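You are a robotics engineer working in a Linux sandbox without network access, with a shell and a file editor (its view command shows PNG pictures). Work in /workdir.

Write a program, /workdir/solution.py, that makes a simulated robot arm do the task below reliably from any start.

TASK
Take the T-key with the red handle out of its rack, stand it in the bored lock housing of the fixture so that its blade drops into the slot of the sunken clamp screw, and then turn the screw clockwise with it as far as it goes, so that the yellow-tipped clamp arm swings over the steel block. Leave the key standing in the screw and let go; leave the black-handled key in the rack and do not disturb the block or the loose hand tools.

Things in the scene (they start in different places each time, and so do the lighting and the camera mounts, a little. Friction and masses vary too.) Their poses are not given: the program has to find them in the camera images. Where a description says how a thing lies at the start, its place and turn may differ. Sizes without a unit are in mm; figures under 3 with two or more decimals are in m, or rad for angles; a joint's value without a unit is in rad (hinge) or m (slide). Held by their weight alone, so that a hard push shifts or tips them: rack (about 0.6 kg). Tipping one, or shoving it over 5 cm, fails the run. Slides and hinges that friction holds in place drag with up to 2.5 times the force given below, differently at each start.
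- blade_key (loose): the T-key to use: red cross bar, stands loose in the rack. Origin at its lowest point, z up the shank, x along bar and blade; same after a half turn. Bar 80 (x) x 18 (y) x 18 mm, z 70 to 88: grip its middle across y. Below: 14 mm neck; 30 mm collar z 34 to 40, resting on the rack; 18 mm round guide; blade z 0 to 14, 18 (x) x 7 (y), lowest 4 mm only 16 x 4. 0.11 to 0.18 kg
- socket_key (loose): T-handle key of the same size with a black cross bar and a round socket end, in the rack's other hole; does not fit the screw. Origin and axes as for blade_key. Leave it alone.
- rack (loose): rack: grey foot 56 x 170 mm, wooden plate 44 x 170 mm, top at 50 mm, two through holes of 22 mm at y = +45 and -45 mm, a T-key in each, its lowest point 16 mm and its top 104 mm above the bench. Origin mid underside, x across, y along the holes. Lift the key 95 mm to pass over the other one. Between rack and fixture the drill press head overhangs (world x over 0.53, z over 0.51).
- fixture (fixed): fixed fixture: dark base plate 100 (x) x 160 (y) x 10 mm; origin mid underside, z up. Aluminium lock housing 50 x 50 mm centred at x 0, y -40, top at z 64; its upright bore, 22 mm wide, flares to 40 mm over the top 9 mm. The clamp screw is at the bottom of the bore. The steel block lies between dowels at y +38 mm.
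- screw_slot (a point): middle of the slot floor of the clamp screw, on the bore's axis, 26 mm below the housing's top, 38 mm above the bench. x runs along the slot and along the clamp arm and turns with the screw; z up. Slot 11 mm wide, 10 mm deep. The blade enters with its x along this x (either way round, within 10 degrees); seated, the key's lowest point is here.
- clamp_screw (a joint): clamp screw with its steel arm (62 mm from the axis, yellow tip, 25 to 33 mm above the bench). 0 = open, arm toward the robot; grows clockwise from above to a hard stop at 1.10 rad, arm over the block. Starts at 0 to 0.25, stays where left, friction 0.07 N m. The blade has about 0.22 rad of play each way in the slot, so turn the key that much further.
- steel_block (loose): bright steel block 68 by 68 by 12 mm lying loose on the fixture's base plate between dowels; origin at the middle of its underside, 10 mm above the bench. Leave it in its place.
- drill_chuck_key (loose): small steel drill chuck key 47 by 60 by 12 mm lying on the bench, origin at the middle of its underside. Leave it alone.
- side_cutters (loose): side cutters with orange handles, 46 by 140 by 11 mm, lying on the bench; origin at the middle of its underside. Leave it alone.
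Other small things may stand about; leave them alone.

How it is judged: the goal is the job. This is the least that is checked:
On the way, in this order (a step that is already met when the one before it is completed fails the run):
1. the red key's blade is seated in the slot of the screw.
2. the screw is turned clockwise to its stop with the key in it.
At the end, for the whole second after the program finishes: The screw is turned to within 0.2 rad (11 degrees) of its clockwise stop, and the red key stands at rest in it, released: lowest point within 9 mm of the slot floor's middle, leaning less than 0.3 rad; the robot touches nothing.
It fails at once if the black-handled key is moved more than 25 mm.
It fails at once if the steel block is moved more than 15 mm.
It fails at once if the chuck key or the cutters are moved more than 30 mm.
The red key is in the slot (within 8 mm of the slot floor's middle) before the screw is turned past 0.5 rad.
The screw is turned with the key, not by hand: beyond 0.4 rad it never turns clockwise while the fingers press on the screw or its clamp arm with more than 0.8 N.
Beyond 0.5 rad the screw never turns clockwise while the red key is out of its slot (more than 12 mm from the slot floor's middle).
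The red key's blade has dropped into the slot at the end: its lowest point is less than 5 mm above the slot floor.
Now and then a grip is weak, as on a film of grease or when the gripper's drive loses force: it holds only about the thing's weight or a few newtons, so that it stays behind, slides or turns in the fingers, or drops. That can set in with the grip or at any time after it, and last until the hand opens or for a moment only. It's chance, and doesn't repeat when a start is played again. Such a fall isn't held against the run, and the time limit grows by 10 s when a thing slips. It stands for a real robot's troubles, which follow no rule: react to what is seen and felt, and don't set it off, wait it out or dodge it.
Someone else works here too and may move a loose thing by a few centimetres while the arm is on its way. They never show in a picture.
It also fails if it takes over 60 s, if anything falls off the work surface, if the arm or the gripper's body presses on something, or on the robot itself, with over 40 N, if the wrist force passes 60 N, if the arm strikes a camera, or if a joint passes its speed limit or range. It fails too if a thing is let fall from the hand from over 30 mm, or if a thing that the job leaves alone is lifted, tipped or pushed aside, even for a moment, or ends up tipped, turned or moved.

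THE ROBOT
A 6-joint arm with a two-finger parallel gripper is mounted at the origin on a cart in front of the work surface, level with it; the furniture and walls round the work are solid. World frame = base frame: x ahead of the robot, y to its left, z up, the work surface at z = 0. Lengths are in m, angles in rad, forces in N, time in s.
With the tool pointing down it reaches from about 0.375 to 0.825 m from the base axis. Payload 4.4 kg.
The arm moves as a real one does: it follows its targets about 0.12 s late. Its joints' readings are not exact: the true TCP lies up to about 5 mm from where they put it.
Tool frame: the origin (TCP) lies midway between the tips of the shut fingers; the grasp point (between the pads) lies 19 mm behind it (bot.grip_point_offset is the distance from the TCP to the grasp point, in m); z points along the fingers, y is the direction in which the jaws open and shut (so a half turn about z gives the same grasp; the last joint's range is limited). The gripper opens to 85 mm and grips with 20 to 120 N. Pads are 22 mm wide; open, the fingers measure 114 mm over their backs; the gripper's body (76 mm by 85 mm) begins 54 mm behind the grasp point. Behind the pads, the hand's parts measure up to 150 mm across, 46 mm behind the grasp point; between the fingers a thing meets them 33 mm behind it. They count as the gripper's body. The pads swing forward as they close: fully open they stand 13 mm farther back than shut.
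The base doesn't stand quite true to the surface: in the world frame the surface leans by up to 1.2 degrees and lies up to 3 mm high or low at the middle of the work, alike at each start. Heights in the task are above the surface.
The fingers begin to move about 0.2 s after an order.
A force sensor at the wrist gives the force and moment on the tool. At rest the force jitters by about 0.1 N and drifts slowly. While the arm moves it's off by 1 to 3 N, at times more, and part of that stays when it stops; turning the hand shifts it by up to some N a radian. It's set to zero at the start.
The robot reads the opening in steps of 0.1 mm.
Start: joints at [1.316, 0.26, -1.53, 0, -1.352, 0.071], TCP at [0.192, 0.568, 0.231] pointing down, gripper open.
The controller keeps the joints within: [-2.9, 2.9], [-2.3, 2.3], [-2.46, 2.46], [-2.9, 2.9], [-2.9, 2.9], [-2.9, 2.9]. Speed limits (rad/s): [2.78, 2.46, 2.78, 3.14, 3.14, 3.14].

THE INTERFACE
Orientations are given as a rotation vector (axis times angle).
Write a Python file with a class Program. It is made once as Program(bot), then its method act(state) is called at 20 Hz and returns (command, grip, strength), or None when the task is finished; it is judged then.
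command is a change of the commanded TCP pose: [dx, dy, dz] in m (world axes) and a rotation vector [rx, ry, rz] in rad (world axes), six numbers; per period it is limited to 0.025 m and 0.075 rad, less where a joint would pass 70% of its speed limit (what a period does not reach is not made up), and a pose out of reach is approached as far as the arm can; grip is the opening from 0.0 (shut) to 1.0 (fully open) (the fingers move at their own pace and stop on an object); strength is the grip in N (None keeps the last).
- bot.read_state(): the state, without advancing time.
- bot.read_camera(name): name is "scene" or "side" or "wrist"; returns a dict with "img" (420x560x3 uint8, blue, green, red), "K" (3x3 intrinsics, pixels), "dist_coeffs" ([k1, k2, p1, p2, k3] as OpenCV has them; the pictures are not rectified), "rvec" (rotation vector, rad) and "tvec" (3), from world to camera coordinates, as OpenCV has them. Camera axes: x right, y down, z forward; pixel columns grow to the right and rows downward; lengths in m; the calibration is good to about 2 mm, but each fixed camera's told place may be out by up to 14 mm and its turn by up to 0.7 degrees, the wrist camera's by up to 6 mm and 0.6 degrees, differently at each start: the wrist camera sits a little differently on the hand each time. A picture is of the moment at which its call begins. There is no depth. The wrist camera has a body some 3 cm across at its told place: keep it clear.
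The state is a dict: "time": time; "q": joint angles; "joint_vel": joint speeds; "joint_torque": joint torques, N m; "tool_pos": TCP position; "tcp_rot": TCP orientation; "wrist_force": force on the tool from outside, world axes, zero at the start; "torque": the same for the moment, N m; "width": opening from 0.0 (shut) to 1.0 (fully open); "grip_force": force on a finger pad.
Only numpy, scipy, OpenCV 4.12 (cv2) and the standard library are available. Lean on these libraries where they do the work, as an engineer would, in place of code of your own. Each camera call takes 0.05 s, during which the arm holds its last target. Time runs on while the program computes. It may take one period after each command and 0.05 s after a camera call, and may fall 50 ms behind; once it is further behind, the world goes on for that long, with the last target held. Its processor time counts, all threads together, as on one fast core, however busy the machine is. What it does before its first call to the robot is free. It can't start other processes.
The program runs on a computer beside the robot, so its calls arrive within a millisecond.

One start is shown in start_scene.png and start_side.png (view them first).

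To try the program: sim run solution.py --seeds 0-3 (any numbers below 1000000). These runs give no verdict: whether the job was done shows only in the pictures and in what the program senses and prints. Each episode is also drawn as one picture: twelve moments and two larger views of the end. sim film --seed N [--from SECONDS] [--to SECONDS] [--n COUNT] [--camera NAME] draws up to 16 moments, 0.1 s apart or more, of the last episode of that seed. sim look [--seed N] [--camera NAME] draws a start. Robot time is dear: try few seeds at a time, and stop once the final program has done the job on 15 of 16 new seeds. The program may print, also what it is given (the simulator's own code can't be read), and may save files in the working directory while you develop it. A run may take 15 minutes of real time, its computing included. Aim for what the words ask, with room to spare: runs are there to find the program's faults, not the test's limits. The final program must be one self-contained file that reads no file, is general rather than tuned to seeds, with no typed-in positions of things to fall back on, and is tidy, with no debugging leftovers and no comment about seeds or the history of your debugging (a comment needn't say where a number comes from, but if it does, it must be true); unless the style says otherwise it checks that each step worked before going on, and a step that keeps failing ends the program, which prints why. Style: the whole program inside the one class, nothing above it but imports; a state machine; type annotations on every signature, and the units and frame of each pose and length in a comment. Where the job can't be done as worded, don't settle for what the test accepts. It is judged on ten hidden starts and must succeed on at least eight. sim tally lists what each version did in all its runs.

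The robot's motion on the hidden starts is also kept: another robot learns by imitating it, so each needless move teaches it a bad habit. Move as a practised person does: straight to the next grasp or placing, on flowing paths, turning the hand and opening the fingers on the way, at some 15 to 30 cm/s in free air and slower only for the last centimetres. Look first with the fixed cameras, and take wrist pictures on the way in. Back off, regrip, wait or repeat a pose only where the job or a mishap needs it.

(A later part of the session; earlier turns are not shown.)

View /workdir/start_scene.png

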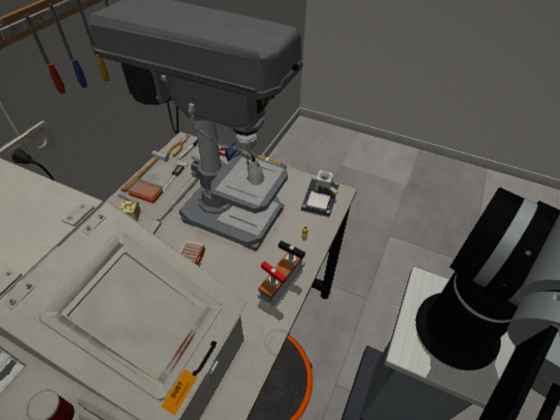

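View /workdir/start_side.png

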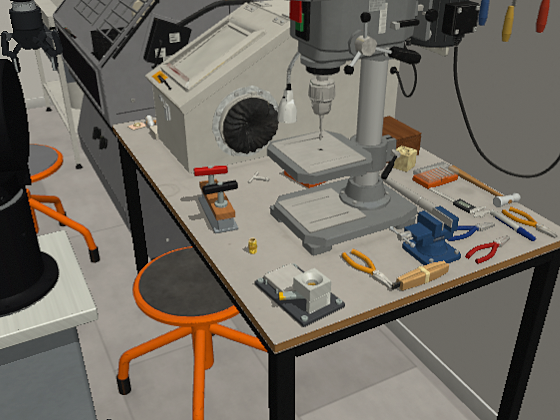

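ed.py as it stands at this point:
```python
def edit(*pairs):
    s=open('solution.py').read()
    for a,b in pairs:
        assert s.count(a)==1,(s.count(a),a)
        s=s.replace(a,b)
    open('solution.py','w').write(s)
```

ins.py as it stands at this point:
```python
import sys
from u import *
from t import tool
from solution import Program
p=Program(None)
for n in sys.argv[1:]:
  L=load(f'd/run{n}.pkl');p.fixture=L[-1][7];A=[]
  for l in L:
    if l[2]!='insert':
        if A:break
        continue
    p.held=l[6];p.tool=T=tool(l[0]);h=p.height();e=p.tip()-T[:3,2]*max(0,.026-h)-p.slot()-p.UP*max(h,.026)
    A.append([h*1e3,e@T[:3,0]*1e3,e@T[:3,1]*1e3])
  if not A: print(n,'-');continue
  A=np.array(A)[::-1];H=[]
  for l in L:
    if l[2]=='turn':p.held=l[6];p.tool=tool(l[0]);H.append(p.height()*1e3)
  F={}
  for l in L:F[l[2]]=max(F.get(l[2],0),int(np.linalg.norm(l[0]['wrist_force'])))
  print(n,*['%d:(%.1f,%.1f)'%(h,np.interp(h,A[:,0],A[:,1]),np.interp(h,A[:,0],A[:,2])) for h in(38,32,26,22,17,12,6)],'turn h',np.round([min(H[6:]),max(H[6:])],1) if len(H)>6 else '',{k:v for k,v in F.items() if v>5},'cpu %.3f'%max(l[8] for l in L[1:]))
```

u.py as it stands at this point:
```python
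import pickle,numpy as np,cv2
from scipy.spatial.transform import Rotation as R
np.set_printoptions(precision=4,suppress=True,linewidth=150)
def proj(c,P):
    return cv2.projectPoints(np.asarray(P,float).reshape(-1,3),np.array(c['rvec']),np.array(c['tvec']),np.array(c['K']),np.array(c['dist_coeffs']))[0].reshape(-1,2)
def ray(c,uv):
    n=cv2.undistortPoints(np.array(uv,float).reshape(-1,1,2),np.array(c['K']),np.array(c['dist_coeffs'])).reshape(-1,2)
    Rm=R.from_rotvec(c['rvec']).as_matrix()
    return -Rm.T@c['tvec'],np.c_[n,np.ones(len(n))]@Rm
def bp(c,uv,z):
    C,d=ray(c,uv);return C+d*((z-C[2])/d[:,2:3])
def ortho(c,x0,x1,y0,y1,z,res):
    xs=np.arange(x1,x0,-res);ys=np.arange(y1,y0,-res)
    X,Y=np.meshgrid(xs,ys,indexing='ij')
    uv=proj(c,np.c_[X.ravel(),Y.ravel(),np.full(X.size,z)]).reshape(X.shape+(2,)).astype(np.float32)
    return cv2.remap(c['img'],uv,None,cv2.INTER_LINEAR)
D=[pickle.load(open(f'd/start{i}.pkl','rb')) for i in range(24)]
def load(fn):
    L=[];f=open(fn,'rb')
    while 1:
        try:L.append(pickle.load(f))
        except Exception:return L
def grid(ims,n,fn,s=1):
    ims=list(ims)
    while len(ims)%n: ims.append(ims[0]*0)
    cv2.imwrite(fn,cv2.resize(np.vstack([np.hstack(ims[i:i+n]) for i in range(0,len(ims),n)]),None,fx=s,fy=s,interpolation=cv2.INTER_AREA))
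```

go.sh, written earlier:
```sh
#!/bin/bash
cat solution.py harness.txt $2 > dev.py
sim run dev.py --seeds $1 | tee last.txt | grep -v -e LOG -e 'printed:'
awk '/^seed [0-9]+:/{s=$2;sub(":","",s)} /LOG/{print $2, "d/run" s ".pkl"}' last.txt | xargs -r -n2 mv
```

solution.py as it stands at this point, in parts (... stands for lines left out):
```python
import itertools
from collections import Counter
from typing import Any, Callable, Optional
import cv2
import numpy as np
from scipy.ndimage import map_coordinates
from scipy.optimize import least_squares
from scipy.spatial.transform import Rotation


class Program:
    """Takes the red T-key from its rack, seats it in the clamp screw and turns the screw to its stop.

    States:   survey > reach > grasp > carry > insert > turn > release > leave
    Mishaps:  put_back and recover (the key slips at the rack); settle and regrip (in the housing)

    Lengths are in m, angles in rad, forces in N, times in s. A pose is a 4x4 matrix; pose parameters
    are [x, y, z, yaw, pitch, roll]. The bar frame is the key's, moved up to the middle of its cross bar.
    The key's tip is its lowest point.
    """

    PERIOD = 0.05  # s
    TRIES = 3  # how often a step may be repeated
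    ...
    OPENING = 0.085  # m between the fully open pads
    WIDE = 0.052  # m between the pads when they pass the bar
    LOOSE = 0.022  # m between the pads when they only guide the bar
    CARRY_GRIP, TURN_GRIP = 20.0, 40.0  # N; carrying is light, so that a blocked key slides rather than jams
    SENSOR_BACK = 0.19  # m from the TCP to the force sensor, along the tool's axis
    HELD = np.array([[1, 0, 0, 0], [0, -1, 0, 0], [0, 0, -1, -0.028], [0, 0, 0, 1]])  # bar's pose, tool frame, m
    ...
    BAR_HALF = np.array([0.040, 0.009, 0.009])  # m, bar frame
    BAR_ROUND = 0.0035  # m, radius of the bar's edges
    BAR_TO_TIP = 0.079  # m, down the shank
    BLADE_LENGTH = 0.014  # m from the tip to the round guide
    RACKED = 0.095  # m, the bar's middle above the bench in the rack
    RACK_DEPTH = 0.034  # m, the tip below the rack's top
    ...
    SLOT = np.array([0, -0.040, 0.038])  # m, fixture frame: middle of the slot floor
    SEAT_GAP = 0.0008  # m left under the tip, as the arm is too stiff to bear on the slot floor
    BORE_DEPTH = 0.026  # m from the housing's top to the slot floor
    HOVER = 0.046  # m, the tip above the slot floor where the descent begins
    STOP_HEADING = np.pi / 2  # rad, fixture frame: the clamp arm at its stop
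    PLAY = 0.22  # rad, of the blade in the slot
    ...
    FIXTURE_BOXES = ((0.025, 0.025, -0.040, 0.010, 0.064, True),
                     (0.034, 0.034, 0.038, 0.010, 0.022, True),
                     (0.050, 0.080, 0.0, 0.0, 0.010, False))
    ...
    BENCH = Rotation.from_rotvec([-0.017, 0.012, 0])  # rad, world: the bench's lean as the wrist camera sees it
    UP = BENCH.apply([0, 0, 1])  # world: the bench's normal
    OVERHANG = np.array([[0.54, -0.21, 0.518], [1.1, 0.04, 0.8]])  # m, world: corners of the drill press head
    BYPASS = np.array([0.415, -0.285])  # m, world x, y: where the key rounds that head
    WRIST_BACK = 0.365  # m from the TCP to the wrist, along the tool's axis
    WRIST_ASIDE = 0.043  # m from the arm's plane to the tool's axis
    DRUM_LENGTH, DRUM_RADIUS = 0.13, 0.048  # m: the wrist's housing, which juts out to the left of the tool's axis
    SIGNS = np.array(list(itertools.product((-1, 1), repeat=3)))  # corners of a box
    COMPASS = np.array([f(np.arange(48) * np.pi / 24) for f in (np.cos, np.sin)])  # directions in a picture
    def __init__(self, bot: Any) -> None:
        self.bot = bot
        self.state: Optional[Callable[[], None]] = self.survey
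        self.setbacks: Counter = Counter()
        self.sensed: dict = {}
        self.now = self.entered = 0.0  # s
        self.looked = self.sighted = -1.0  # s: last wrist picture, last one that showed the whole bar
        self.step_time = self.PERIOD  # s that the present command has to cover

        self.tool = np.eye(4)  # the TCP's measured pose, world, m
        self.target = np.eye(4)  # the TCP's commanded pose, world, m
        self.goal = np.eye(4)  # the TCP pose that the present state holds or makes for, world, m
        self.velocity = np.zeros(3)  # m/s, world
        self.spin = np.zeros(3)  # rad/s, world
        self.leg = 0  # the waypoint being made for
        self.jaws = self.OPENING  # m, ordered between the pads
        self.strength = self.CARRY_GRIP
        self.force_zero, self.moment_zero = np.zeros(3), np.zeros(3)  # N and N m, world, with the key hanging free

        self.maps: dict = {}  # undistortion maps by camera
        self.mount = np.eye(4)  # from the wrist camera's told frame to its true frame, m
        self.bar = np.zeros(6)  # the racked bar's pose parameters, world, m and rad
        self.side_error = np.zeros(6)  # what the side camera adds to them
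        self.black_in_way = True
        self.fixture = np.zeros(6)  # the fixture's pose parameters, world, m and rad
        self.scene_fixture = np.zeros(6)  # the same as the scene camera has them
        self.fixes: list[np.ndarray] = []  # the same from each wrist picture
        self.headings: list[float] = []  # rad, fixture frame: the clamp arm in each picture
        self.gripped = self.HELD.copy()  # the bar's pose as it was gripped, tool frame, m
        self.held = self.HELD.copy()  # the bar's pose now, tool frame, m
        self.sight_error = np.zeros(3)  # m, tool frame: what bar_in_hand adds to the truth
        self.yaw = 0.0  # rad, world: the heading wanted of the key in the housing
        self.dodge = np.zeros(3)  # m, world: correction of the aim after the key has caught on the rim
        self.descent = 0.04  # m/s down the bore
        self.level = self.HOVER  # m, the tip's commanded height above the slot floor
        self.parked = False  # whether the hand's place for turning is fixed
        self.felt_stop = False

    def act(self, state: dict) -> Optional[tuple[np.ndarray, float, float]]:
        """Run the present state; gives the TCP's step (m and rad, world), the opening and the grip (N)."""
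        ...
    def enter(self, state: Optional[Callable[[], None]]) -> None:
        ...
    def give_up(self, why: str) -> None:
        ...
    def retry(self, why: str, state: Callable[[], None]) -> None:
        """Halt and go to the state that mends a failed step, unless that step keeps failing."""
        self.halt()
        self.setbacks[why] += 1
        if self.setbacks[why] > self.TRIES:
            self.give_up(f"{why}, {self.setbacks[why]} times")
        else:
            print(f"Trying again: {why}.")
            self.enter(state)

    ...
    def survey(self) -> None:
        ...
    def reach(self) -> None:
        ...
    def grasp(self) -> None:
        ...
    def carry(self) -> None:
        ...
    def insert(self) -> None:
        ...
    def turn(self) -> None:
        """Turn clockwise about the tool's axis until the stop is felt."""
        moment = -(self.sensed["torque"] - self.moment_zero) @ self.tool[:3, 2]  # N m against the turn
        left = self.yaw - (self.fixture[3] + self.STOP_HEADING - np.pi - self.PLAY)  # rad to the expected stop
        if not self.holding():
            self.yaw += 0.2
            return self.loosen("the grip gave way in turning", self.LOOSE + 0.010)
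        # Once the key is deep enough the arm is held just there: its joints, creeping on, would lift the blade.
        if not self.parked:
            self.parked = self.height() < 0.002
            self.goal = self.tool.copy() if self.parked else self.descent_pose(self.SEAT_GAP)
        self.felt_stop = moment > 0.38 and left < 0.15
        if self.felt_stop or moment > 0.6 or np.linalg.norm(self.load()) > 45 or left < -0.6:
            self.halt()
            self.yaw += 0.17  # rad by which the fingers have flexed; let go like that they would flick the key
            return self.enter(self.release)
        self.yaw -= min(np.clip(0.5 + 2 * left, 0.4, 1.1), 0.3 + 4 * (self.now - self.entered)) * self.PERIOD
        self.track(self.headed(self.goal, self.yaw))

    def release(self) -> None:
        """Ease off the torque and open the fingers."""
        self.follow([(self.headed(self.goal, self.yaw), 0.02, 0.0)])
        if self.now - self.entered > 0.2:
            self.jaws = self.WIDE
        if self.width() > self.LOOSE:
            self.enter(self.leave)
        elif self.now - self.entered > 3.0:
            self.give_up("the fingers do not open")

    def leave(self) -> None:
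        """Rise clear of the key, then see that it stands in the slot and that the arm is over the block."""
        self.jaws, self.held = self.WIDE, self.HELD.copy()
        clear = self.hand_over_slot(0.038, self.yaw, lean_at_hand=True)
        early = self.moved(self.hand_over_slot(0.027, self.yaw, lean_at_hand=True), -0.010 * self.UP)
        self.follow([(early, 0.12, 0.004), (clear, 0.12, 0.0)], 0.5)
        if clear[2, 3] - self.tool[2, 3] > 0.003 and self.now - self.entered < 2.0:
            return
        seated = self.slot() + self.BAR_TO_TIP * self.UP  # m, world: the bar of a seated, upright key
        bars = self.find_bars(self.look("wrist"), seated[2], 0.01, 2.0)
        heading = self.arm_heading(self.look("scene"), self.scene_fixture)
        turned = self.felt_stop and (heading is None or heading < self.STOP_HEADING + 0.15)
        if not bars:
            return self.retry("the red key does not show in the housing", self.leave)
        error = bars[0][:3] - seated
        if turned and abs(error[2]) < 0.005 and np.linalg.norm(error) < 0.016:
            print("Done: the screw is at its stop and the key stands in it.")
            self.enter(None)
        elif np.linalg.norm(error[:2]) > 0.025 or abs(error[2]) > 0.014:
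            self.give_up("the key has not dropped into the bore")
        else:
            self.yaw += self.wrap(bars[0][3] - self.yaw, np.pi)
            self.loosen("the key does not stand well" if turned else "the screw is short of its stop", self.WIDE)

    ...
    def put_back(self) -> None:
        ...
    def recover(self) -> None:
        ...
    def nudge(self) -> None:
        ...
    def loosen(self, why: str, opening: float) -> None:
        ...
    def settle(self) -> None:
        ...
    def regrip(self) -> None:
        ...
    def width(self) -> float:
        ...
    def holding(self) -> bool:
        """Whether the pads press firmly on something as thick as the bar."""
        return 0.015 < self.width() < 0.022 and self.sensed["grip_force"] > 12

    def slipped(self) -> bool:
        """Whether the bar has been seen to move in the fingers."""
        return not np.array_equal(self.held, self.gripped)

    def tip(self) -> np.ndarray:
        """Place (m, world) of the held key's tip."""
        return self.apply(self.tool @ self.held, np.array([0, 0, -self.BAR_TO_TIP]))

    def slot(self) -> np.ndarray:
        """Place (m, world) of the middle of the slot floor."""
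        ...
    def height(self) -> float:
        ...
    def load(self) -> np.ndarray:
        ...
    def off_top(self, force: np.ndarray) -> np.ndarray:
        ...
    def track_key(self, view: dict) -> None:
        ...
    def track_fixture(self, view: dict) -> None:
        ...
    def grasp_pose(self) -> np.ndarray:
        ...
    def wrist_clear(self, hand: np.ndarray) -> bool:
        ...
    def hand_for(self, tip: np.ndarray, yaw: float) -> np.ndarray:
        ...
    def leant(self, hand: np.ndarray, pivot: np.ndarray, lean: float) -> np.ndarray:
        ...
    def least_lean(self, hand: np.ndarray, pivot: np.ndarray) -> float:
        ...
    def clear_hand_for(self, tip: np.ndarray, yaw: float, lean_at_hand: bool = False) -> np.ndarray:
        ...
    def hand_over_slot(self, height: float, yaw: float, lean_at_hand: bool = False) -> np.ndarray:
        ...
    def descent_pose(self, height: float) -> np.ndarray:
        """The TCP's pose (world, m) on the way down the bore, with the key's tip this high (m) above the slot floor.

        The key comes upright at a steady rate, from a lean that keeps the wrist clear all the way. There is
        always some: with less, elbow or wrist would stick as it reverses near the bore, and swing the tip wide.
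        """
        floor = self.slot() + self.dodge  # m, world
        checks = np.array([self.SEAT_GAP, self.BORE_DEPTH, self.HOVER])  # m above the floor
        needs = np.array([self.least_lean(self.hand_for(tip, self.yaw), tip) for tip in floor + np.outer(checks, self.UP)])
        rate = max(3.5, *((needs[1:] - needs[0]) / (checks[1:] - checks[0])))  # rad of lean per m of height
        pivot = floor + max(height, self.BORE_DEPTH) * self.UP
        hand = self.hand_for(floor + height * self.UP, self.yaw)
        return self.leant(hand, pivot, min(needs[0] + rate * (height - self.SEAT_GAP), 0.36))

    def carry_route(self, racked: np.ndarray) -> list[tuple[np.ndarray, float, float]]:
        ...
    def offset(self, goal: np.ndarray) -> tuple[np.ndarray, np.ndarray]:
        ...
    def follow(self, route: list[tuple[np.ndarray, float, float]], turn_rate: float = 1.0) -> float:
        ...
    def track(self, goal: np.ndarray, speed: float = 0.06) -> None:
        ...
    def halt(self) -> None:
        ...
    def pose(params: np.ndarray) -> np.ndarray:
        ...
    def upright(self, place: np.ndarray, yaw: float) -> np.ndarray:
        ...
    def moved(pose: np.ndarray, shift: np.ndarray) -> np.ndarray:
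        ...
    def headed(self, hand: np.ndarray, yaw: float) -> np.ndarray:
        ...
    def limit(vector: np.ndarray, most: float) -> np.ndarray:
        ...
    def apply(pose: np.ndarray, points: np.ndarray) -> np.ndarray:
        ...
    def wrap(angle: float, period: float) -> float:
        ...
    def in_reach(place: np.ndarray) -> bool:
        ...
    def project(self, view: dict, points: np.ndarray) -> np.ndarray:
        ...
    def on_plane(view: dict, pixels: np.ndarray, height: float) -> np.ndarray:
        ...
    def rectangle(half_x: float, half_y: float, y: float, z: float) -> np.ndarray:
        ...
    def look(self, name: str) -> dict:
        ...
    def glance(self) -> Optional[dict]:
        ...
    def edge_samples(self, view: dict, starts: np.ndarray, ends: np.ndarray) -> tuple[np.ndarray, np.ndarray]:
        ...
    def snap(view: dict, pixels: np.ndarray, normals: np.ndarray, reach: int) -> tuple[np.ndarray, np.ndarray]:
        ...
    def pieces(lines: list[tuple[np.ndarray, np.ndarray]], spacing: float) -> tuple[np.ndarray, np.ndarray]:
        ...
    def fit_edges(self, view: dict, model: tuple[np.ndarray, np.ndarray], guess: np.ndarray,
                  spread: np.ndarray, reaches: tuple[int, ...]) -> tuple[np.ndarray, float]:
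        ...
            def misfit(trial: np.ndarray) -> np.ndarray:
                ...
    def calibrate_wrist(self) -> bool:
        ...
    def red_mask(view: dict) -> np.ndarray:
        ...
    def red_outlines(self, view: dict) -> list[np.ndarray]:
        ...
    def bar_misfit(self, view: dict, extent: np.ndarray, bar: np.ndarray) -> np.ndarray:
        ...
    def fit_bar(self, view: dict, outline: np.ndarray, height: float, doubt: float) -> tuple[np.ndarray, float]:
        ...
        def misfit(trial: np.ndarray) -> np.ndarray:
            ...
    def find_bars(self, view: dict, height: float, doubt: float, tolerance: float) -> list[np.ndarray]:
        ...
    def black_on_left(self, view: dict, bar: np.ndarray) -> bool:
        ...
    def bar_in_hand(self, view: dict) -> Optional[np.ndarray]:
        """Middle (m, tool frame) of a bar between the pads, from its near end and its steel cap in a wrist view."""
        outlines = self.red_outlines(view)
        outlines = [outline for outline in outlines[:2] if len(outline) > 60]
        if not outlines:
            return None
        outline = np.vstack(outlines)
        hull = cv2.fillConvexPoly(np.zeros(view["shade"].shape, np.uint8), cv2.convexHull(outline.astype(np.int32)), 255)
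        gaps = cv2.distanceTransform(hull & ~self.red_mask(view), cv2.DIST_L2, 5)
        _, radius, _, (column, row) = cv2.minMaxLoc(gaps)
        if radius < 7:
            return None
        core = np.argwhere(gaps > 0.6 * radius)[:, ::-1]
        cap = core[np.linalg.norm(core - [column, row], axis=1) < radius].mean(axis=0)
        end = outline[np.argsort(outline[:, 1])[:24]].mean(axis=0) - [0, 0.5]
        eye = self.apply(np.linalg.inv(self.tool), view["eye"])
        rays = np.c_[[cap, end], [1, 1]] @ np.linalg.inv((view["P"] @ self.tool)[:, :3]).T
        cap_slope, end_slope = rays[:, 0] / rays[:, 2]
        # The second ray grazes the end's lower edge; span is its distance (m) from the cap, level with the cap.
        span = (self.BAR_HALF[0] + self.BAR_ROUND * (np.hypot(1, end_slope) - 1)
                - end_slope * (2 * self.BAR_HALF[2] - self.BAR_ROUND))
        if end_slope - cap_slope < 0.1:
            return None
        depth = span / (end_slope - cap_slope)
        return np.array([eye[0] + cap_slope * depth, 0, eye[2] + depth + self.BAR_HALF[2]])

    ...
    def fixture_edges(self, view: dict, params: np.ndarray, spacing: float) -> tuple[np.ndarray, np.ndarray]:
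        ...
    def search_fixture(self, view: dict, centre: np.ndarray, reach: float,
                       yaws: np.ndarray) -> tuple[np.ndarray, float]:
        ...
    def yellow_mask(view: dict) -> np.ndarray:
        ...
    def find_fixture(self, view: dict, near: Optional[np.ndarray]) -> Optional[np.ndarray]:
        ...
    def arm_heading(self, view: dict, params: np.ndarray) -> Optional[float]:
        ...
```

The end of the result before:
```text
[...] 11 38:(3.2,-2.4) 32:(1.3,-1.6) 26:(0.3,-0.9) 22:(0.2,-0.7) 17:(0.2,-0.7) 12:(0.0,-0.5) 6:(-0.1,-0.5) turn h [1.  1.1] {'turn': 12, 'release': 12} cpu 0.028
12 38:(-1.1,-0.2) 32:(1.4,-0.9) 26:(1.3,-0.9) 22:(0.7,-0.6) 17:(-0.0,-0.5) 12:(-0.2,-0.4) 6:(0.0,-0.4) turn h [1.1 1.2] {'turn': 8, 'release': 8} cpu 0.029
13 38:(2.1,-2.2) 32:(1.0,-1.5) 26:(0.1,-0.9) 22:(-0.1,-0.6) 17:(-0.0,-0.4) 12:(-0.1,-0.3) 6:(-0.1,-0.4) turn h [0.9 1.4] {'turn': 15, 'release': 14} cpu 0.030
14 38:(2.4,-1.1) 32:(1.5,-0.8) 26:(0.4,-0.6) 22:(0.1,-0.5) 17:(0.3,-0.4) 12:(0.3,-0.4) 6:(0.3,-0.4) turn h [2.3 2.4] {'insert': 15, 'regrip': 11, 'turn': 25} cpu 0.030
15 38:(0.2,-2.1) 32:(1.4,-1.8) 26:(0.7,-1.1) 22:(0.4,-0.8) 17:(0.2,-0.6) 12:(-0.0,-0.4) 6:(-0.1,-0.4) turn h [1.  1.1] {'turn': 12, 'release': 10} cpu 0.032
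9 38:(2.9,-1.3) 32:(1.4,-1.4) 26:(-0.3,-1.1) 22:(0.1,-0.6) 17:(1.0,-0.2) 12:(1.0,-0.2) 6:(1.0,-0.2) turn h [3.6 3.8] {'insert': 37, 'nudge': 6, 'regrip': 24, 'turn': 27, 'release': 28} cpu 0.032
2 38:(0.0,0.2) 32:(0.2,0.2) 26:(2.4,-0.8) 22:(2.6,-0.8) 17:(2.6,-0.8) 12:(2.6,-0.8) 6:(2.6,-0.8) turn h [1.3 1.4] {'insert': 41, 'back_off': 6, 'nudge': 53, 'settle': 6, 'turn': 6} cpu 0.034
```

```bash
cd /workdir && python3 - <<'E'
from ed import edit
edit(("""    Mishaps:  put_back and recover (the key slips at the rack); settle and regrip (in the housing)
""","""    Mishaps:  put_back and recover (the key slips at the rack); nudge (it catches at the bore's mouth);
              settle and regrip (it has shifted in the fingers, or missed the slot, inside the bore)
"""),
("""        needs = np.array([self.least_lean(self.hand_for(tip, self.yaw), tip) for tip in floor + np.outer(checks, self.UP)])
""","""        tips = floor + np.outer(checks, self.UP)  # m, world
        needs = np.array([self.least_lean(self.hand_for(tip, self.yaw), tip) for tip in tips])
"""),
("""        hull = cv2.fillConvexPoly(np.zeros(view["shade"].shape, np.uint8), cv2.convexHull(outline.astype(np.int32)), 255)
""","""        hull = np.zeros(view["shade"].shape, np.uint8)
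        cv2.fillConvexPoly(hull, cv2.convexHull(outline.astype(np.int32)), 255)
"""))
E
for c in $(grep -oP '^    \K[A-Z_]+(, [A-Z_]+)?(?= =)' solution.py | tr -d ','); do echo $c $(grep -c "self.$c\b" solution.py); done | awk '$2==0'
cat > f1.txt <<'E'
    def track_fixture(s,v):
        n=len(s.headings);_Base.track_fixture(s,v)
        if len(s.headings)>n: s.headings[-1]-=0.5
E
cat > f2.txt <<'E'
    def survey(s):
        _Base.survey(s);s.dodge=np.array([0.001,0.004,0.])
E
./go.sh 10-10 f1.txt | grep -v -e drawn -e reach -e ' grasp'; ./go.sh 11-11 f2.txt | grep -v -e drawn -e reach -e ' grasp'; python3 ins.py 10 11
```

```text
seed 10: ran (16.62 s, 0.17 s of it while the program computed)
  peaks (forces smoothed over 0.04 s; joint_speed as a share of its limit): {'wrist_N': 41.94, 'joint_speed': 0.35}
    3.52 carry [0.4721 0.1313 0.0624] w17.7 (array([0.4729, 0.1316, 0.0906, 0.1145]), array([  0.5,   0. , -28.2]), array([ 1. ,  0. , -2.4]))
    7.38 insert [ 0.4876 -0.3332  0.1401] w17.7 (array([ 0.5058, -0.3381,  0.0418]), 7, array([2.5 , 1.99, 1.99, 2.  , 2.01, 2.03]))
    Trying again: the key caught on the rim of the bore.
    8.43 nudge [ 0.5059 -0.3367  0.1016] w17.7 
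    8.68 insert [ 0.5058 -0.3363  0.1016] w17.7 (array([ 0.5058, -0.3381,  0.0418]), 7, array([2.5 , 1.99, 1.99, 2.  , 2.01, 2.03]))
    Trying again: the blade missed the slot.
    9.03 settle [ 0.5057 -0.3345  0.103 ] w17.7 (array([ 0.7,  2.6, 10.2]), 0.65, array([ 0., -4., 11.]), 0.0, array([0., 0., 0.]))
    12.03 regrip [ 0.5065 -0.3369  0.0944] w22.0 (array([0.1, 0.3, 1.6]), 1.15, array([ 0.8, -0.2,  1.4]), -0.01, array([0., 0., 0.]))
    12.38 turn [ 0.5065 -0.3369  0.0944] w17.4 (array([0.1, 0.3, 1.6]), 1.15, array([ 0.1, -0.7,  3.5]), 0.01, array([0., 0., 0.]))
    14.32 release [ 0.5064 -0.3372  0.0945] w17.4 (array([ 0. , -0.1,  1.7]), -0.12, array([ 0. , -4.3,  3.1]), 0.45, array([0., 0., 0.]))
    14.78 leave [ 0.5064 -0.3366  0.0945] w23.4 
    Done: the screw is at its stop and the key stands in it.
    15.22 None [ 0.5096 -0.3374  0.1285] w52.0 ([array([10.3, -2. , -0.6])], 1.5827125252169554)
1 run
seed 11: ran (15.2 s, 0.15 s of it while the program computed)
  peaks (forces smoothed over 0.04 s; joint_speed as a share of its limit): {'wrist_N': 42.15, 'joint_speed': 0.35}
    4.10 carry [ 0.5044 -0.0244  0.0641] w17.6 (array([ 0.5051, -0.0243,  0.0924, -0.3351]), array([  0.4,   0. , -28.4]), array([ 1. ,  0. , -3.7]))
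    6.90 insert [ 0.475  -0.313   0.1373] w17.6 (array([ 0.4899, -0.3209,  0.0406]), 5, array([2.64, 2.68, 2.67, 2.58]))
    Trying again: the key caught on the rim of the bore.
    7.60 nudge [ 0.4879 -0.315   0.1131] w17.6 
    8.15 insert [ 0.4874 -0.3151  0.1169] w17.6 (array([ 0.4899, -0.3209,  0.0406]), 5, array([2.64, 2.68, 2.67, 2.58]))
    Trying again: the key caught on the rim of the bore.
    8.45 nudge [ 0.4861 -0.3148  0.113 ] w17.7 
    8.65 insert [ 0.4868 -0.3165  0.1109] w17.6 (array([ 0.4899, -0.3209,  0.0406]), 5, array([2.64, 2.68, 2.67, 2.58]))
    Trying again: the key has shifted in the fingers.
    9.85 settle [ 0.4895 -0.3169  0.0935] w17.6 (array([-0.7,  3.1,  1.8]), 1.31, array([-4.3, -8. ,  2.6]), -0.04, array([0., 0., 0.]))
    10.40 regrip [ 0.4916 -0.3176  0.0935] w22.0 (array([1.2, 2.4, 1.9]), 1.31, array([-1. ,  0.8,  1.5]), -0.01, array([0., 0., 0.]))
    10.75 turn [ 0.4918 -0.3186  0.0931] w17.4 (array([1.4, 1.5, 1.5]), 1.31, array([-1.2,  1.2,  5.5]), -0.0, array([0., 0., 0.]))
    12.75 release [ 0.4914 -0.3195  0.0932] w17.4 (array([1. , 0.5, 1.6]), -0.08, array([ 4.1, -3.2,  4.7]), 0.45, array([0., 0., 0.]))
    13.25 leave [ 0.4913 -0.3195  0.0932] w23.4 
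    Done: the screw is at its stop and the key stands in it.
    13.80 None [ 0.4908 -0.3212  0.1297] w52.0 ([array([1. , 2.1, 0.7])], 1.5682710604597796)
1 run
10 38:(0.9,-3.0) 32:(-0.1,-1.5) 26:(-0.1,-0.9) 22:(0.0,-0.8) 17:(-0.1,-0.6) 12:(-0.2,-0.3) 6:(0.2,-0.4) turn h [1.6 1.7] {'insert': 30, 'settle': 50, 'turn': 6, 'release': 6} cpu 0.029
11 38:(0.3,-5.7) 32:(-0.6,-5.1) 26:(-1.8,-4.5) 22:(-2.2,-4.1) 17:(-2.2,-4.1) 12:(-2.2,-4.1) 6:(-2.2,-4.1) turn h [1.5 1.6] {'insert': 23, 'nudge': 51, 'settle': 10, 'turn': 8, 'release': 8} cpu 0.031
```

```bash
cd /workdir && sim run solution.py --seeds 100-103
```

```text
seed 100: ran (13.12 s, 0.17 s of it while the program computed)
  peaks (forces smoothed over 0.04 s; joint_speed as a share of its limit): {'wrist_N': 22.3, 'joint_speed': 0.35}
  printed:
    Done: the screw is at its stop and the key stands in it.
seed 101: ran (12.57 s, 0.17 s of it while the program computed)
  peaks (forces smoothed over 0.04 s; joint_speed as a share of its limit): {'wrist_N': 10.98, 'joint_speed': 0.35}
  printed:
    Done: the screw is at its stop and the key stands in it.
seed 102: ran (12.61 s, 0.26 s of it while the program computed)
  peaks (forces smoothed over 0.04 s; joint_speed as a share of its limit): {'wrist_N': 11.77, 'joint_speed': 0.35}
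  printed:
    Done: the screw is at its stop and the key stands in it.
seed 103: ran (12.27 s, 0.17 s of it while the program computed)
  peaks (forces smoothed over 0.04 s; joint_speed as a share of its limit): {'wrist_N': 13.74, 'joint_speed': 0.35}
  printed:
    Done: the screw is at its stop and the key stands in it.
seed 100 drawn, picture: /workdir/pics/film_67_100.png
seed 101 drawn, picture: /workdir/pics/film_67_101.png
seed 102 drawn, picture: /workdir/pics/film_67_102.png
seed 103 drawn, picture: /workdir/pics/film_67_103.png
4 run
```

View /workdir/pics/film_67_100.png

```bash
cd /workdir && sim tally | tail -4
```

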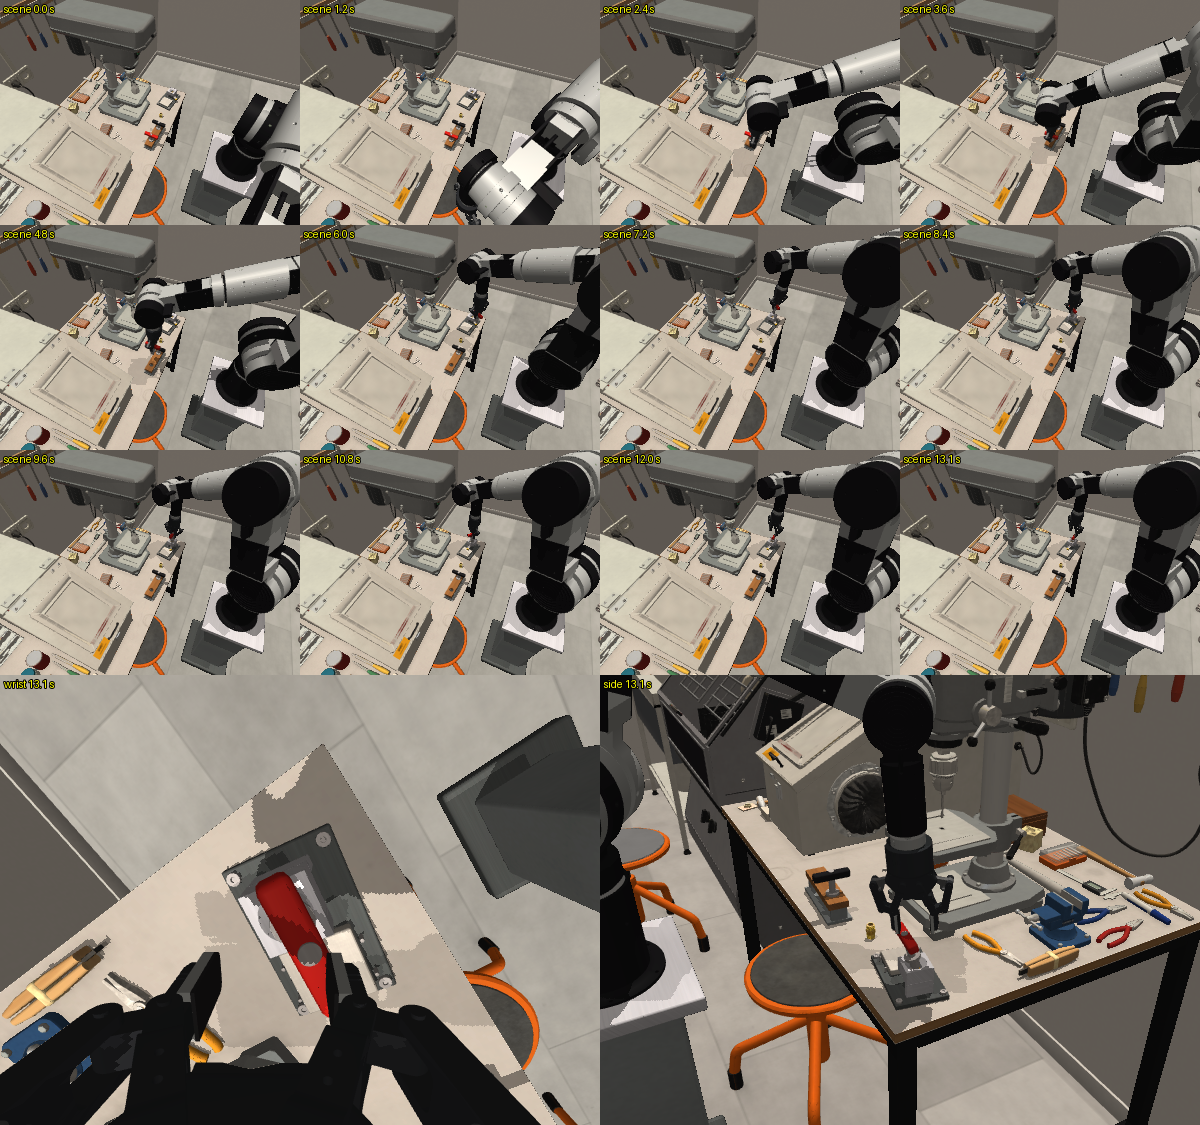

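```text
version 13, dev.py: 6 runs, on seeds 10-15; peak wrist force 21 N, highest fall 0 mm, largest shift of a thing to be left alone 2 mm
version 14, dev.py: 1 runs, on seeds 10; peak wrist force 42 N, highest fall 1 mm, largest shift of a thing to be left alone 1 mm
version 15, dev.py: 1 runs, on seeds 11; peak wrist force 42 N, highest fall 0 mm, largest shift of a thing to be left alone 1 mm
version 16, solution.py as it stands: 4 runs, on seeds 100-103; peak wrist force 22 N, highest fall 0 mm, largest shift of a thing to be left alone 2 mm
```

```bash
cd /workdir && sim film --seed 100 --from 10.8 --to 13.1 --n 16 --camera wrist
```

```text
picture: /workdir/pics/part_1_100.png
```

View /workdir/pics/part_1_100.png

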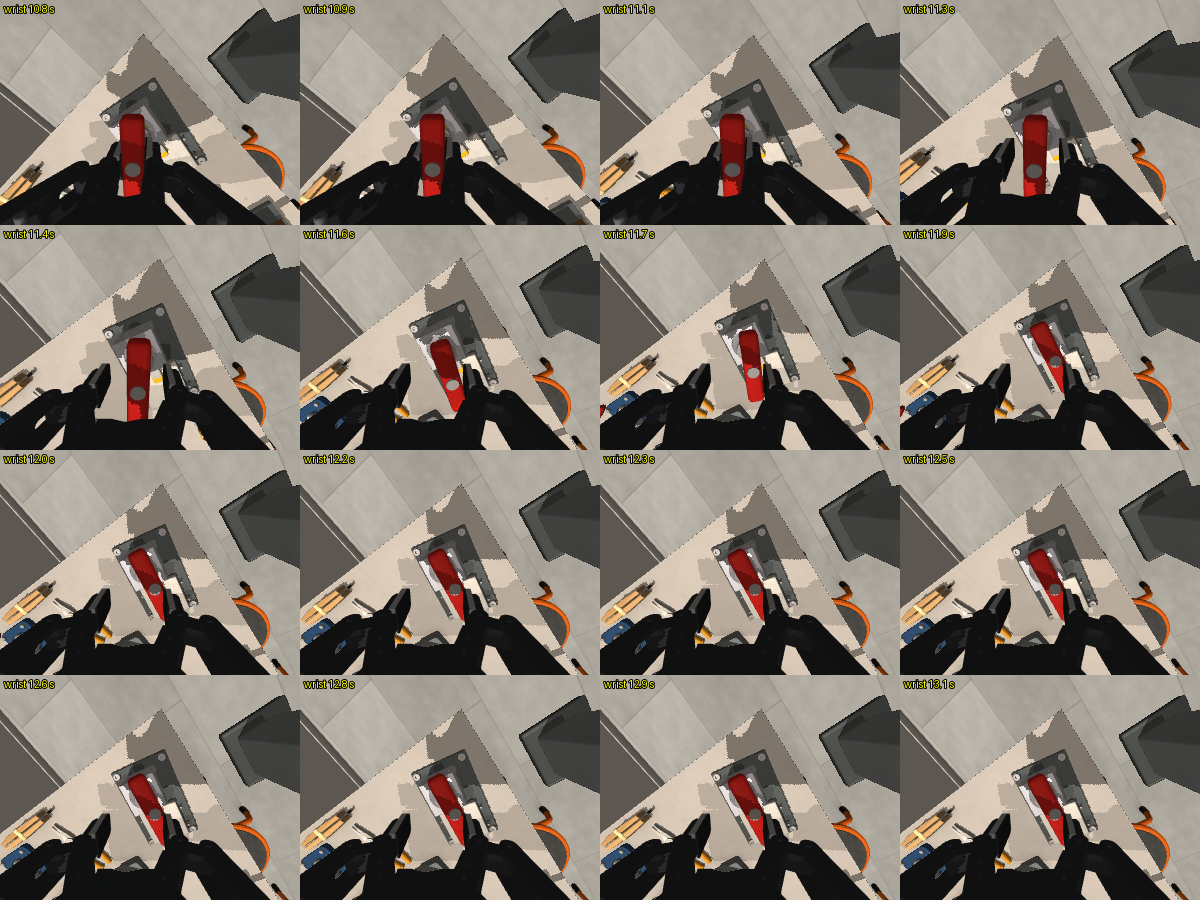

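```bash
cd /workdir && python3 - <<'E'
from ed import edit
edit(("turn > release > leave\n","turn > release > leave > inspect\n"),
("""        self.felt_stop = False

""","""        self.felt_stop = False
        self.standing: list[np.ndarray] = []  # the released bar's pose parameters in each picture, world, m and rad

"""),
('''"""Rise clear of the key, then see that it stands in the slot and that the arm is over the block."""''','''"""Rise clear of the key."""'''),
("""        clear = self.hand_over_slot(0.038, self.yaw, lean_at_hand=True)
""","""        self.goal = self.hand_over_slot(0.038, self.yaw, lean_at_hand=True)
"""),
("""        self.follow([(early, 0.12, 0.004), (clear, 0.12, 0.0)], 0.5)
        if clear[2, 3] - self.tool[2, 3] > 0.003 and self.now - self.entered < 2.0:
            return
        seated = self.slot() + self.BAR_TO_TIP * self.UP  # m, world: the bar of a seated, upright key
        bars = self.find_bars(self.look("wrist"), seated[2], 0.01, 2.0)
        heading = self.arm_heading(self.look("scene"), self.scene_fixture)
        turned = self.felt_stop and (heading is None or heading < self.STOP_HEADING + 0.15)
        if not bars:
            return self.retry("the red key does not show in the housing", self.leave)
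        error = bars[0][:3] - seated
""",'''        self.follow([(early, 0.12, 0.004), (self.goal, 0.12, 0.0)], 0.5)
        if self.goal[2, 3] - self.tool[2, 3] < 0.003 or self.now - self.entered > 2.0:
            self.standing = []
            self.enter(self.inspect)

    def inspect(self) -> None:
        """See that the key has come to rest in the slot and that the clamp arm is over the block."""
        self.follow([(self.goal, 0.12, 0.0)], 0.5)
        seated = self.slot() + self.BAR_TO_TIP * self.UP  # m, world: the bar of a seated, upright key
        if view := self.glance():
            self.standing += self.find_bars(view, seated[2], 0.01, 2.0)[:1]
        if self.now - self.entered > 4.0:
            return self.give_up("the wrist camera does not show the red key at rest in the housing")
        if not self.key_at_rest():
            return
        heading = self.arm_heading(self.look("scene"), self.scene_fixture)
        turned = self.felt_stop and (heading is None or heading < self.STOP_HEADING + 0.15)
        error = self.standing[-1][:3] - seated  # m, world
'''),
("self.wrap(bars[0][3] - self.yaw","self.wrap(self.standing[-1][3] - self.yaw"),
('''    def tip(self)''','''    def key_at_rest(self) -> bool:
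        """Whether the last two pictures show the released bar in one place (0.5 mm) and at one heading (0.01 rad)."""
        if len(self.standing) < 2:
            return False
        change = self.standing[-1] - self.standing[-2]
        return np.linalg.norm(change[:2]) < 0.0005 and abs(self.wrap(change[3], np.pi)) < 0.01

    def tip(self)'''))
E
sed -i "s/if n=='': return .*/if n=='': return [np.r_[(b[:3]-s.slot()-.079*s.UP)*1e3,b[3]*100].round(1) for b in s.standing],s._h/" harness.txt
awk 'length>120' solution.py; ./go.sh 100-101 | grep -v -e drawn -e reach -e ' grasp'
```

```text
seed 100: ran (13.43 s, 0.18 s of it while the program computed)
  peaks (forces smoothed over 0.04 s; joint_speed as a share of its limit): {'wrist_N': 11.96, 'joint_speed': 0.35}
    3.73 carry [0.4619 0.0842 0.061 ] w17.6 (array([ 0.4627,  0.0845,  0.0894, -0.0543]), array([  0.5,   0. , -28.3]), array([ 1.2,  0. , -4.9]))
    7.13 insert [ 0.464  -0.3133  0.1403] w17.6 (array([ 0.4836, -0.3185,  0.0425]), 3, array([2.61, 2.7 ]))
    8.38 turn [ 0.4838 -0.3168  0.0952] w17.6 (array([0.4, 0.6, 2. ]), 1.3, array([-0.3,  0.1,  0.1]), -0.0, array([0., 0., 0.]))
    10.73 release [ 0.4835 -0.3174  0.0944] w17.4 (array([-0.9, -0.2,  1.3]), -0.21, array([ 5.7, -7.8,  2.9]), 0.49, array([0., 0., 0.]))
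    11.23 leave [ 0.4834 -0.3173  0.0944] w23.2 
    11.78 inspect [ 0.4863 -0.3169  0.1331] w52.0 
    Done: the screw is at its stop and the key stands in it.
    12.03 None [ 0.4853 -0.3162  0.1312] w52.0 ([array([  1.3,  -1.5,  -1.3, 117.4]), array([  1. ,  -1.5,  -1.8, 117.2])], 1.5636991508486344)
seed 101: ran (16.02 s, 0.17 s of it while the program computed)
  peaks (forces smoothed over 0.04 s; joint_speed as a share of its limit): {'wrist_N': 10.98, 'joint_speed': 0.35}
    3.73 carry [0.4982 0.0951 0.0629] w17.7 (array([0.4985, 0.0953, 0.0909, 0.0244]), array([  0. ,   0. , -27.9]), array([ 1.2,  0. , -2.6]))
    7.12 insert [ 0.4676 -0.3215  0.1406] w17.7 (array([ 0.4843, -0.3251,  0.0416]), 6, array([2.45, 2.44, 2.45, 2.45, 2.47]))
    8.38 turn [ 0.485  -0.3236  0.0946] w17.7 (array([0.4, 0.6, 2. ]), 1.1, array([ 1.2,  0.4, -0.4]), 0.01, array([0., 0., 0.]))
    10.18 release [ 0.485  -0.3233  0.0937] w17.4 (array([0.1, 0.9, 1. ]), -0.07, array([10.2, -1.7, -0.6]), 0.46, array([0., 0., 0.]))
    10.68 leave [ 0.485  -0.323   0.0936] w23.2 
    11.18 inspect [ 0.4882 -0.3249  0.1321] w52.0 
    Done: the screw is at its stop and the key stands in it.
    14.62 None [ 0.4857 -0.3234  0.1315] w52.0 ([array([  0.3,   1.5,  -1.4, 127.5]), array([  2.2,   0.9,  -1.1, 127.4]), array([  0.4,   1.6,  -1.2, 127.4]), array([  2.1,   0.9,  -1. , 127.4]), array([  0.5,   1.4,  -1. , 127.3]), array([  1.8,   1.1,  -1.2, 127.3]), array([  0.8,   1.4,  -1.3, 127.5]), array([  1.6,   1.1,  -1. , 127.5]), array([  0.8,   1.3,  -1.1, 127.5]), array([  1.7,   1.2,  -1.4, 127.5]), array([  0.8,   1.4,  -1.2, 127.5]), array([  1.8,   1.1,  -1.1, 127.3]), array([  0.7,   1.5,  -1.4, 127.5]), array([  1.8,   1. ,  -1.2, 127.4]), array([  0.7,   1.6,  -1.5, 127.4]), array([  1.8,   1.2,  -1.4, 127.5]), array([  0.9,   1.4,  -1.3, 127.6]), array([  1.3,   1.2,  -1.1, 127.3])], 1.5557931278494492)
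2 run
```

```bash
cd /workdir && cat > rk.py <<'E'
import sys,cv2
from u import *
from solution import Program
for n in sys.argv[1:]:
  print('seed',n)
  for l in load(f'd/run{n}.pkl'):
    s=l[0]
    if l[2] in('release',): print('%.2f'%s['time'],l[2],'w%.1f'%(s['width']*85),'g%.0f'%s['grip_force'],np.round(s['wrist_force'],1),round(s['torque'][2],2),np.round(np.array(s['tool_pos'])*1e3,1))
    if l[2]=='inspect' and 'wrist' in l[3]:
      m=cv2.moments(Program.red_mask({'image':l[3]['wrist']['img']})[:,200:400]);print('%.2f'%s['time'],'px %.1f %.1f'%(m['m10']/m['m00'],m['m01']/m['m00']),np.round(np.array(s['tool_pos'])*1e3,1))
E
python3 rk.py 101
```

```text
seed 101
10.22 release w17.4 g44 [10.4 -2.1 -2.4] 0.53 [ 485.  -323.2   93.7]
10.28 release w17.4 g44 [10.  -2.  -2.2] 0.52 [ 485.1 -323.1   93.7]
10.32 release w17.4 g44 [ 9.7 -2.3 -2.1] 0.49 [ 485.1 -323.1   93.7]
10.38 release w17.4 g44 [ 9.8 -2.2 -2. ] 0.42 [ 485.1 -323.    93.7]
10.43 release w17.4 g44 [ 9.8 -2.4 -1.3] 0.27 [ 485.1 -323.    93.7]
10.47 release w17.4 g44 [ 9.3 -1.8 -1.1] 0.18 [ 485.1 -323.    93.7]
10.53 release w17.4 g44 [ 9.1 -1.7 -1.3] 0.14 [ 485.1 -323.    93.7]
10.57 release w17.4 g44 [ 8.4 -1.4 -1.5] 0.1 [ 485.1 -323.    93.7]
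10.62 release w17.4 g44 [ 7.5 -1.1 -2. ] 0.1 [ 485.1 -323.    93.7]
10.68 release w23.2 g0 [-0.  -0.2 -0.7] -0.01 [ 485.  -323.    93.6]
11.22 px 62.7 261.3 [ 488.1 -324.8  135.7]
11.43 px 52.7 261.6 [ 485.7 -323.3  133.3]
11.62 px 51.0 264.8 [ 483.9 -322.3  128.7]
11.82 px 47.4 264.9 [ 483.9 -322.3  128.6]
12.03 px 53.9 264.1 [ 485.2 -323.1  129.9]
12.22 px 51.4 264.1 [ 485.2 -323.1  130. ]
12.43 px 53.4 264.1 [ 485.2 -323.1  130. ]
12.62 px 51.6 264.0 [ 485.2 -323.1  129.9]
12.82 px 54.0 263.5 [ 485.4 -323.2  130.8]
13.03 px 53.2 263.3 [ 485.7 -323.4  131.5]
13.22 px 55.0 263.3 [ 485.7 -323.4  131.5]
13.43 px 53.0 263.2 [ 485.7 -323.4  131.5]
13.62 px 55.2 263.4 [ 485.7 -323.4  131.5]
13.82 px 52.9 263.2 [ 485.7 -323.4  131.5]
14.03 px 55.2 263.5 [ 485.7 -323.4  131.5]
14.22 px 53.1 263.2 [ 485.7 -323.4  131.5]
14.43 px 54.7 263.4 [ 485.7 -323.4  131.5]
14.62 px 54.0 263.2 [ 485.7 -323.4  131.5]
```

```bash
cd /workdir && python3 - <<'E'
from ed import edit
edit(('''"""Ease off the torque and open the fingers."""''','''"""Ease off the torque and part the fingers slowly; let go at once, the key would rock on its blade."""'''),
("""        if self.now - self.entered > 0.2:
            self.jaws = self.WIDE
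""","""        if (parting := self.now - self.entered - 0.19) > 0:
            self.jaws = min(2 * self.BAR_HALF[1] + 0.018 * parting, self.WIDE)
"""),
("""        self.follow([(self.goal, 0.12, 0.0)], 0.5)
        seated""","""        self.halt()
        seated"""),
("""        if view := self.glance():
            self.standing += self.find_bars(view, seated[2], 0.01, 2.0)[:1]
        if self.now - self.entered > 4.0:
""","""        self.standing += self.find_bars(self.look("wrist"), seated[2], 0.01, 2.0)[:1]
        if self.now - self.entered > 8.0:
"""),
('''the last two pictures show the released bar in one place (0.5 mm) and at one heading (0.01 rad)."""
        if len(self.standing) < 2:
            return False
        change = self.standing[-1] - self.standing[-2]
        return np.linalg.norm(change[:2]) < 0.0005 and abs(self.wrap(change[3], np.pi)) < 0.01
''','''the last three pictures show the released bar in one place (0.6 mm) and heading (0.01 rad)."""
        changes = [after - before for before, after in itertools.pairwise(self.standing[-3:])]
        return len(changes) == 2 and all(np.linalg.norm(change[:2]) < 0.0006 and abs(self.wrap(change[3], np.pi)) < 0.01
                                         for change in changes)
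'''),
("self.goal = self.hand_over_slot(0.038","clear = self.hand_over_slot(0.038"),
("(self.goal, 0.12, 0.0)], 0.5)\n        if self.goal[2, 3]","(clear, 0.12, 0.0)], 0.5)\n        if clear[2, 3]"))
E
awk 'length>120' solution.py; ./go.sh 100-103 | grep -v -e drawn -e reach -e ' grasp' -e carry -e insert; python3 rk.py 101
```

```text
seed 100: ran (13.55 s, 0.2 s of it while the program computed)
  peaks (forces smoothed over 0.04 s; joint_speed as a share of its limit): {'wrist_N': 12.15, 'joint_speed': 0.35}
    8.40 turn [ 0.4838 -0.3168  0.0952] w17.6 (array([0.4, 0.6, 2. ]), 1.3, array([-0.3,  0.5, -0.2]), -0.01, array([0., 0., 0.]))
    10.70 release [ 0.4835 -0.3173  0.0944] w17.4 (array([-0.9, -0.1,  1.3]), -0.19, array([ 5.8, -7.4,  0.5]), 0.43, array([0., 0., 0.]))
    11.40 leave [ 0.4834 -0.3172  0.0944] w22.7 
    11.90 inspect [ 0.4867 -0.3168  0.1287] w52.0 
    Done: the screw is at its stop and the key stands in it.
    12.15 None [ 0.4864 -0.3165  0.1327] w52.0 ([array([ -0.5,  -0.9,  -0.8, 114.3]), array([ -0.1,  -1. ,  -1.7, 114.3]), array([ -0.5,  -0.9,  -2. , 114.4])], 1.5636991508486344)
seed 101: ran (12.9 s, 0.2 s of it while the program computed)
  peaks (forces smoothed over 0.04 s; joint_speed as a share of its limit): {'wrist_N': 10.71, 'joint_speed': 0.35}
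    8.30 turn [ 0.4849 -0.324   0.0946] w17.7 (array([0.4, 0.6, 1.9]), 1.1, array([-0.3, -0.1, -0.3]), -0.0, array([0., 0., 0.]))
    10.05 release [ 0.4848 -0.3238  0.0937] w17.4 (array([0. , 0.8, 1. ]), -0.05, array([ 9.5, -0.9, -0.2]), 0.45, array([0., 0., 0.]))
    10.75 leave [ 0.4849 -0.3236  0.0937] w22.7 
    11.25 inspect [ 0.4866 -0.3244  0.1309] w52.0 
    Done: the screw is at its stop and the key stands in it.
    11.50 None [ 0.4854 -0.3236  0.1326] w52.0 ([array([  1.2,   1.7,  -1.4, 126.6]), array([  1.4,   1.4,  -1.2, 126.7]), array([  1.1,   1.7,  -1.4, 126.6])], 1.5557931278494492)
seed 102: ran (14.5 s, 0.25 s of it while the program computed)
  peaks (forces smoothed over 0.04 s; joint_speed as a share of its limit): {'wrist_N': 23.32, 'joint_speed': 0.35}
    Trying again: the key caught on the rim of the bore.
    7.65 nudge [ 0.4692 -0.3374  0.1082] w17.7 
    Trying again: the key has shifted in the fingers.
    8.80 settle [ 0.4712 -0.3376  0.0922] w17.6 (array([ 0.6,  0.3, -1.4]), 1.27, array([ 0.2,  0.2, -0.5]), -0.0, array([0., 0., 0.]))
    9.35 regrip [ 0.4702 -0.3375  0.0928] w22.0 (array([-0.8,  0.5, -0.7]), 1.27, array([ 0.5, -0. ,  1.2]), -0.01, array([0., 0., 0.]))
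    9.65 turn [ 0.4709 -0.3373  0.0935] w17.4 (array([-0.1,  0.7, -0. ]), 1.27, array([0.9, 0.3, 4.8]), 0.0, array([0., 0., 0.]))
    11.60 release [ 0.4714 -0.3372  0.0944] w17.4 (array([0.5, 0.7, 0.8]), -0.07, array([ 4.3, -4. , -4.4]), 0.4, array([0., 0., 0.]))
    12.30 leave [ 0.4713 -0.3373  0.0944] w22.7 
    12.85 inspect [ 0.4733 -0.3388  0.1321] w52.0 
    Done: the screw is at its stop and the key stands in it.
    13.10 None [ 0.4729 -0.3386  0.1358] w52.0 ([array([  0.2,  -0.4,  -1.2, 130.8]), array([  0.2,  -0.5,  -1.1, 130.9]), array([ -0.1,  -0.5,  -0.9, 130.8])], 1.5515548200097964)
seed 103: ran (12.68 s, 0.18 s of it while the program computed)
  peaks (forces smoothed over 0.04 s; joint_speed as a share of its limit): {'wrist_N': 12.51, 'joint_speed': 0.35}
    7.93 turn [ 0.4767 -0.3332  0.0945] w17.7 (array([0.4, 0.6, 2. ]), 1.32, array([0.2, 0.4, 0.1]), 0.01, array([0., 0., 0.]))
    9.78 release [ 0.4769 -0.3326  0.0936] w17.4 (array([-0.4,  0.7,  1.1]), -0.01, array([ 9.9, -3.2, -0.3]), 0.41, array([0., 0., 0.]))
    10.48 leave [ 0.4767 -0.3327  0.0935] w22.7 
    11.03 inspect [ 0.4796 -0.3342  0.1307] w52.0 
    Done: the screw is at its stop and the key stands in it.
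    11.28 None [ 0.4793 -0.334   0.1353] w52.0 ([array([  0.2,   0.9,  -1.1, 149. ]), array([  0.3,   1.1,  -1.5, 149.2]), array([  0.4,   1. ,  -1.3, 149.1])], 1.5721079041146235)
4 run
seed 101
10.10 release w17.4 g44 [10.3 -1.6 -1.7] 0.52 [ 484.9 -323.7   93.7]
10.15 release w17.4 g44 [ 9.5 -1.2 -1.6] 0.49 [ 485.  -323.6   93.7]
10.20 release w17.4 g44 [ 9.1 -1.7 -1.7] 0.47 [ 485.  -323.5   93.7]
10.25 release w17.4 g44 [ 9.6 -1.  -1.3] 0.36 [ 485.1 -323.4   93.7]
10.30 release w17.4 g44 [9.5 0.7 0.2] 0.24 [ 485.1 -323.4   93.7]
10.35 release w17.4 g44 [ 9.1  1.1 -0.2] 0.16 [ 485.1 -323.4   93.7]
10.40 release w17.4 g44 [ 8.4  0.5 -0.7] 0.12 [ 485.1 -323.4   93.7]
10.45 release w17.4 g44 [ 7.5 -0.3 -0.5] 0.12 [ 485.1 -323.4   93.7]
10.50 release w18.1 g0 [ 0.1 -0.2  0.3] 0.02 [ 485.  -323.4   93.7]
10.55 release w19.1 g0 [-0.1 -0.3 -0.1] 0.0 [ 485.  -323.4   93.7]
10.60 release w19.9 g0 [ 0.1 -0.1 -0.3] 0.0 [ 485.  -323.4   93.7]
10.65 release w20.9 g0 [-0.  -0.3 -0.3] 0.0 [ 485.  -323.4   93.7]
10.70 release w21.7 g0 [-0.1 -0.1 -0.3] 0.01 [ 485.  -323.4   93.7]
10.75 release w22.7 g0 [ 0.1 -0.5 -0.3] -0.01 [ 484.9 -323.6   93.7]
11.30 px 55.8 262.7 [ 486.1 -324.   133.5]
11.40 px 53.3 261.6 [ 485.2 -323.4  133.8]
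11.50 px 54.2 263.1 [ 485.4 -323.6  132.6]
```

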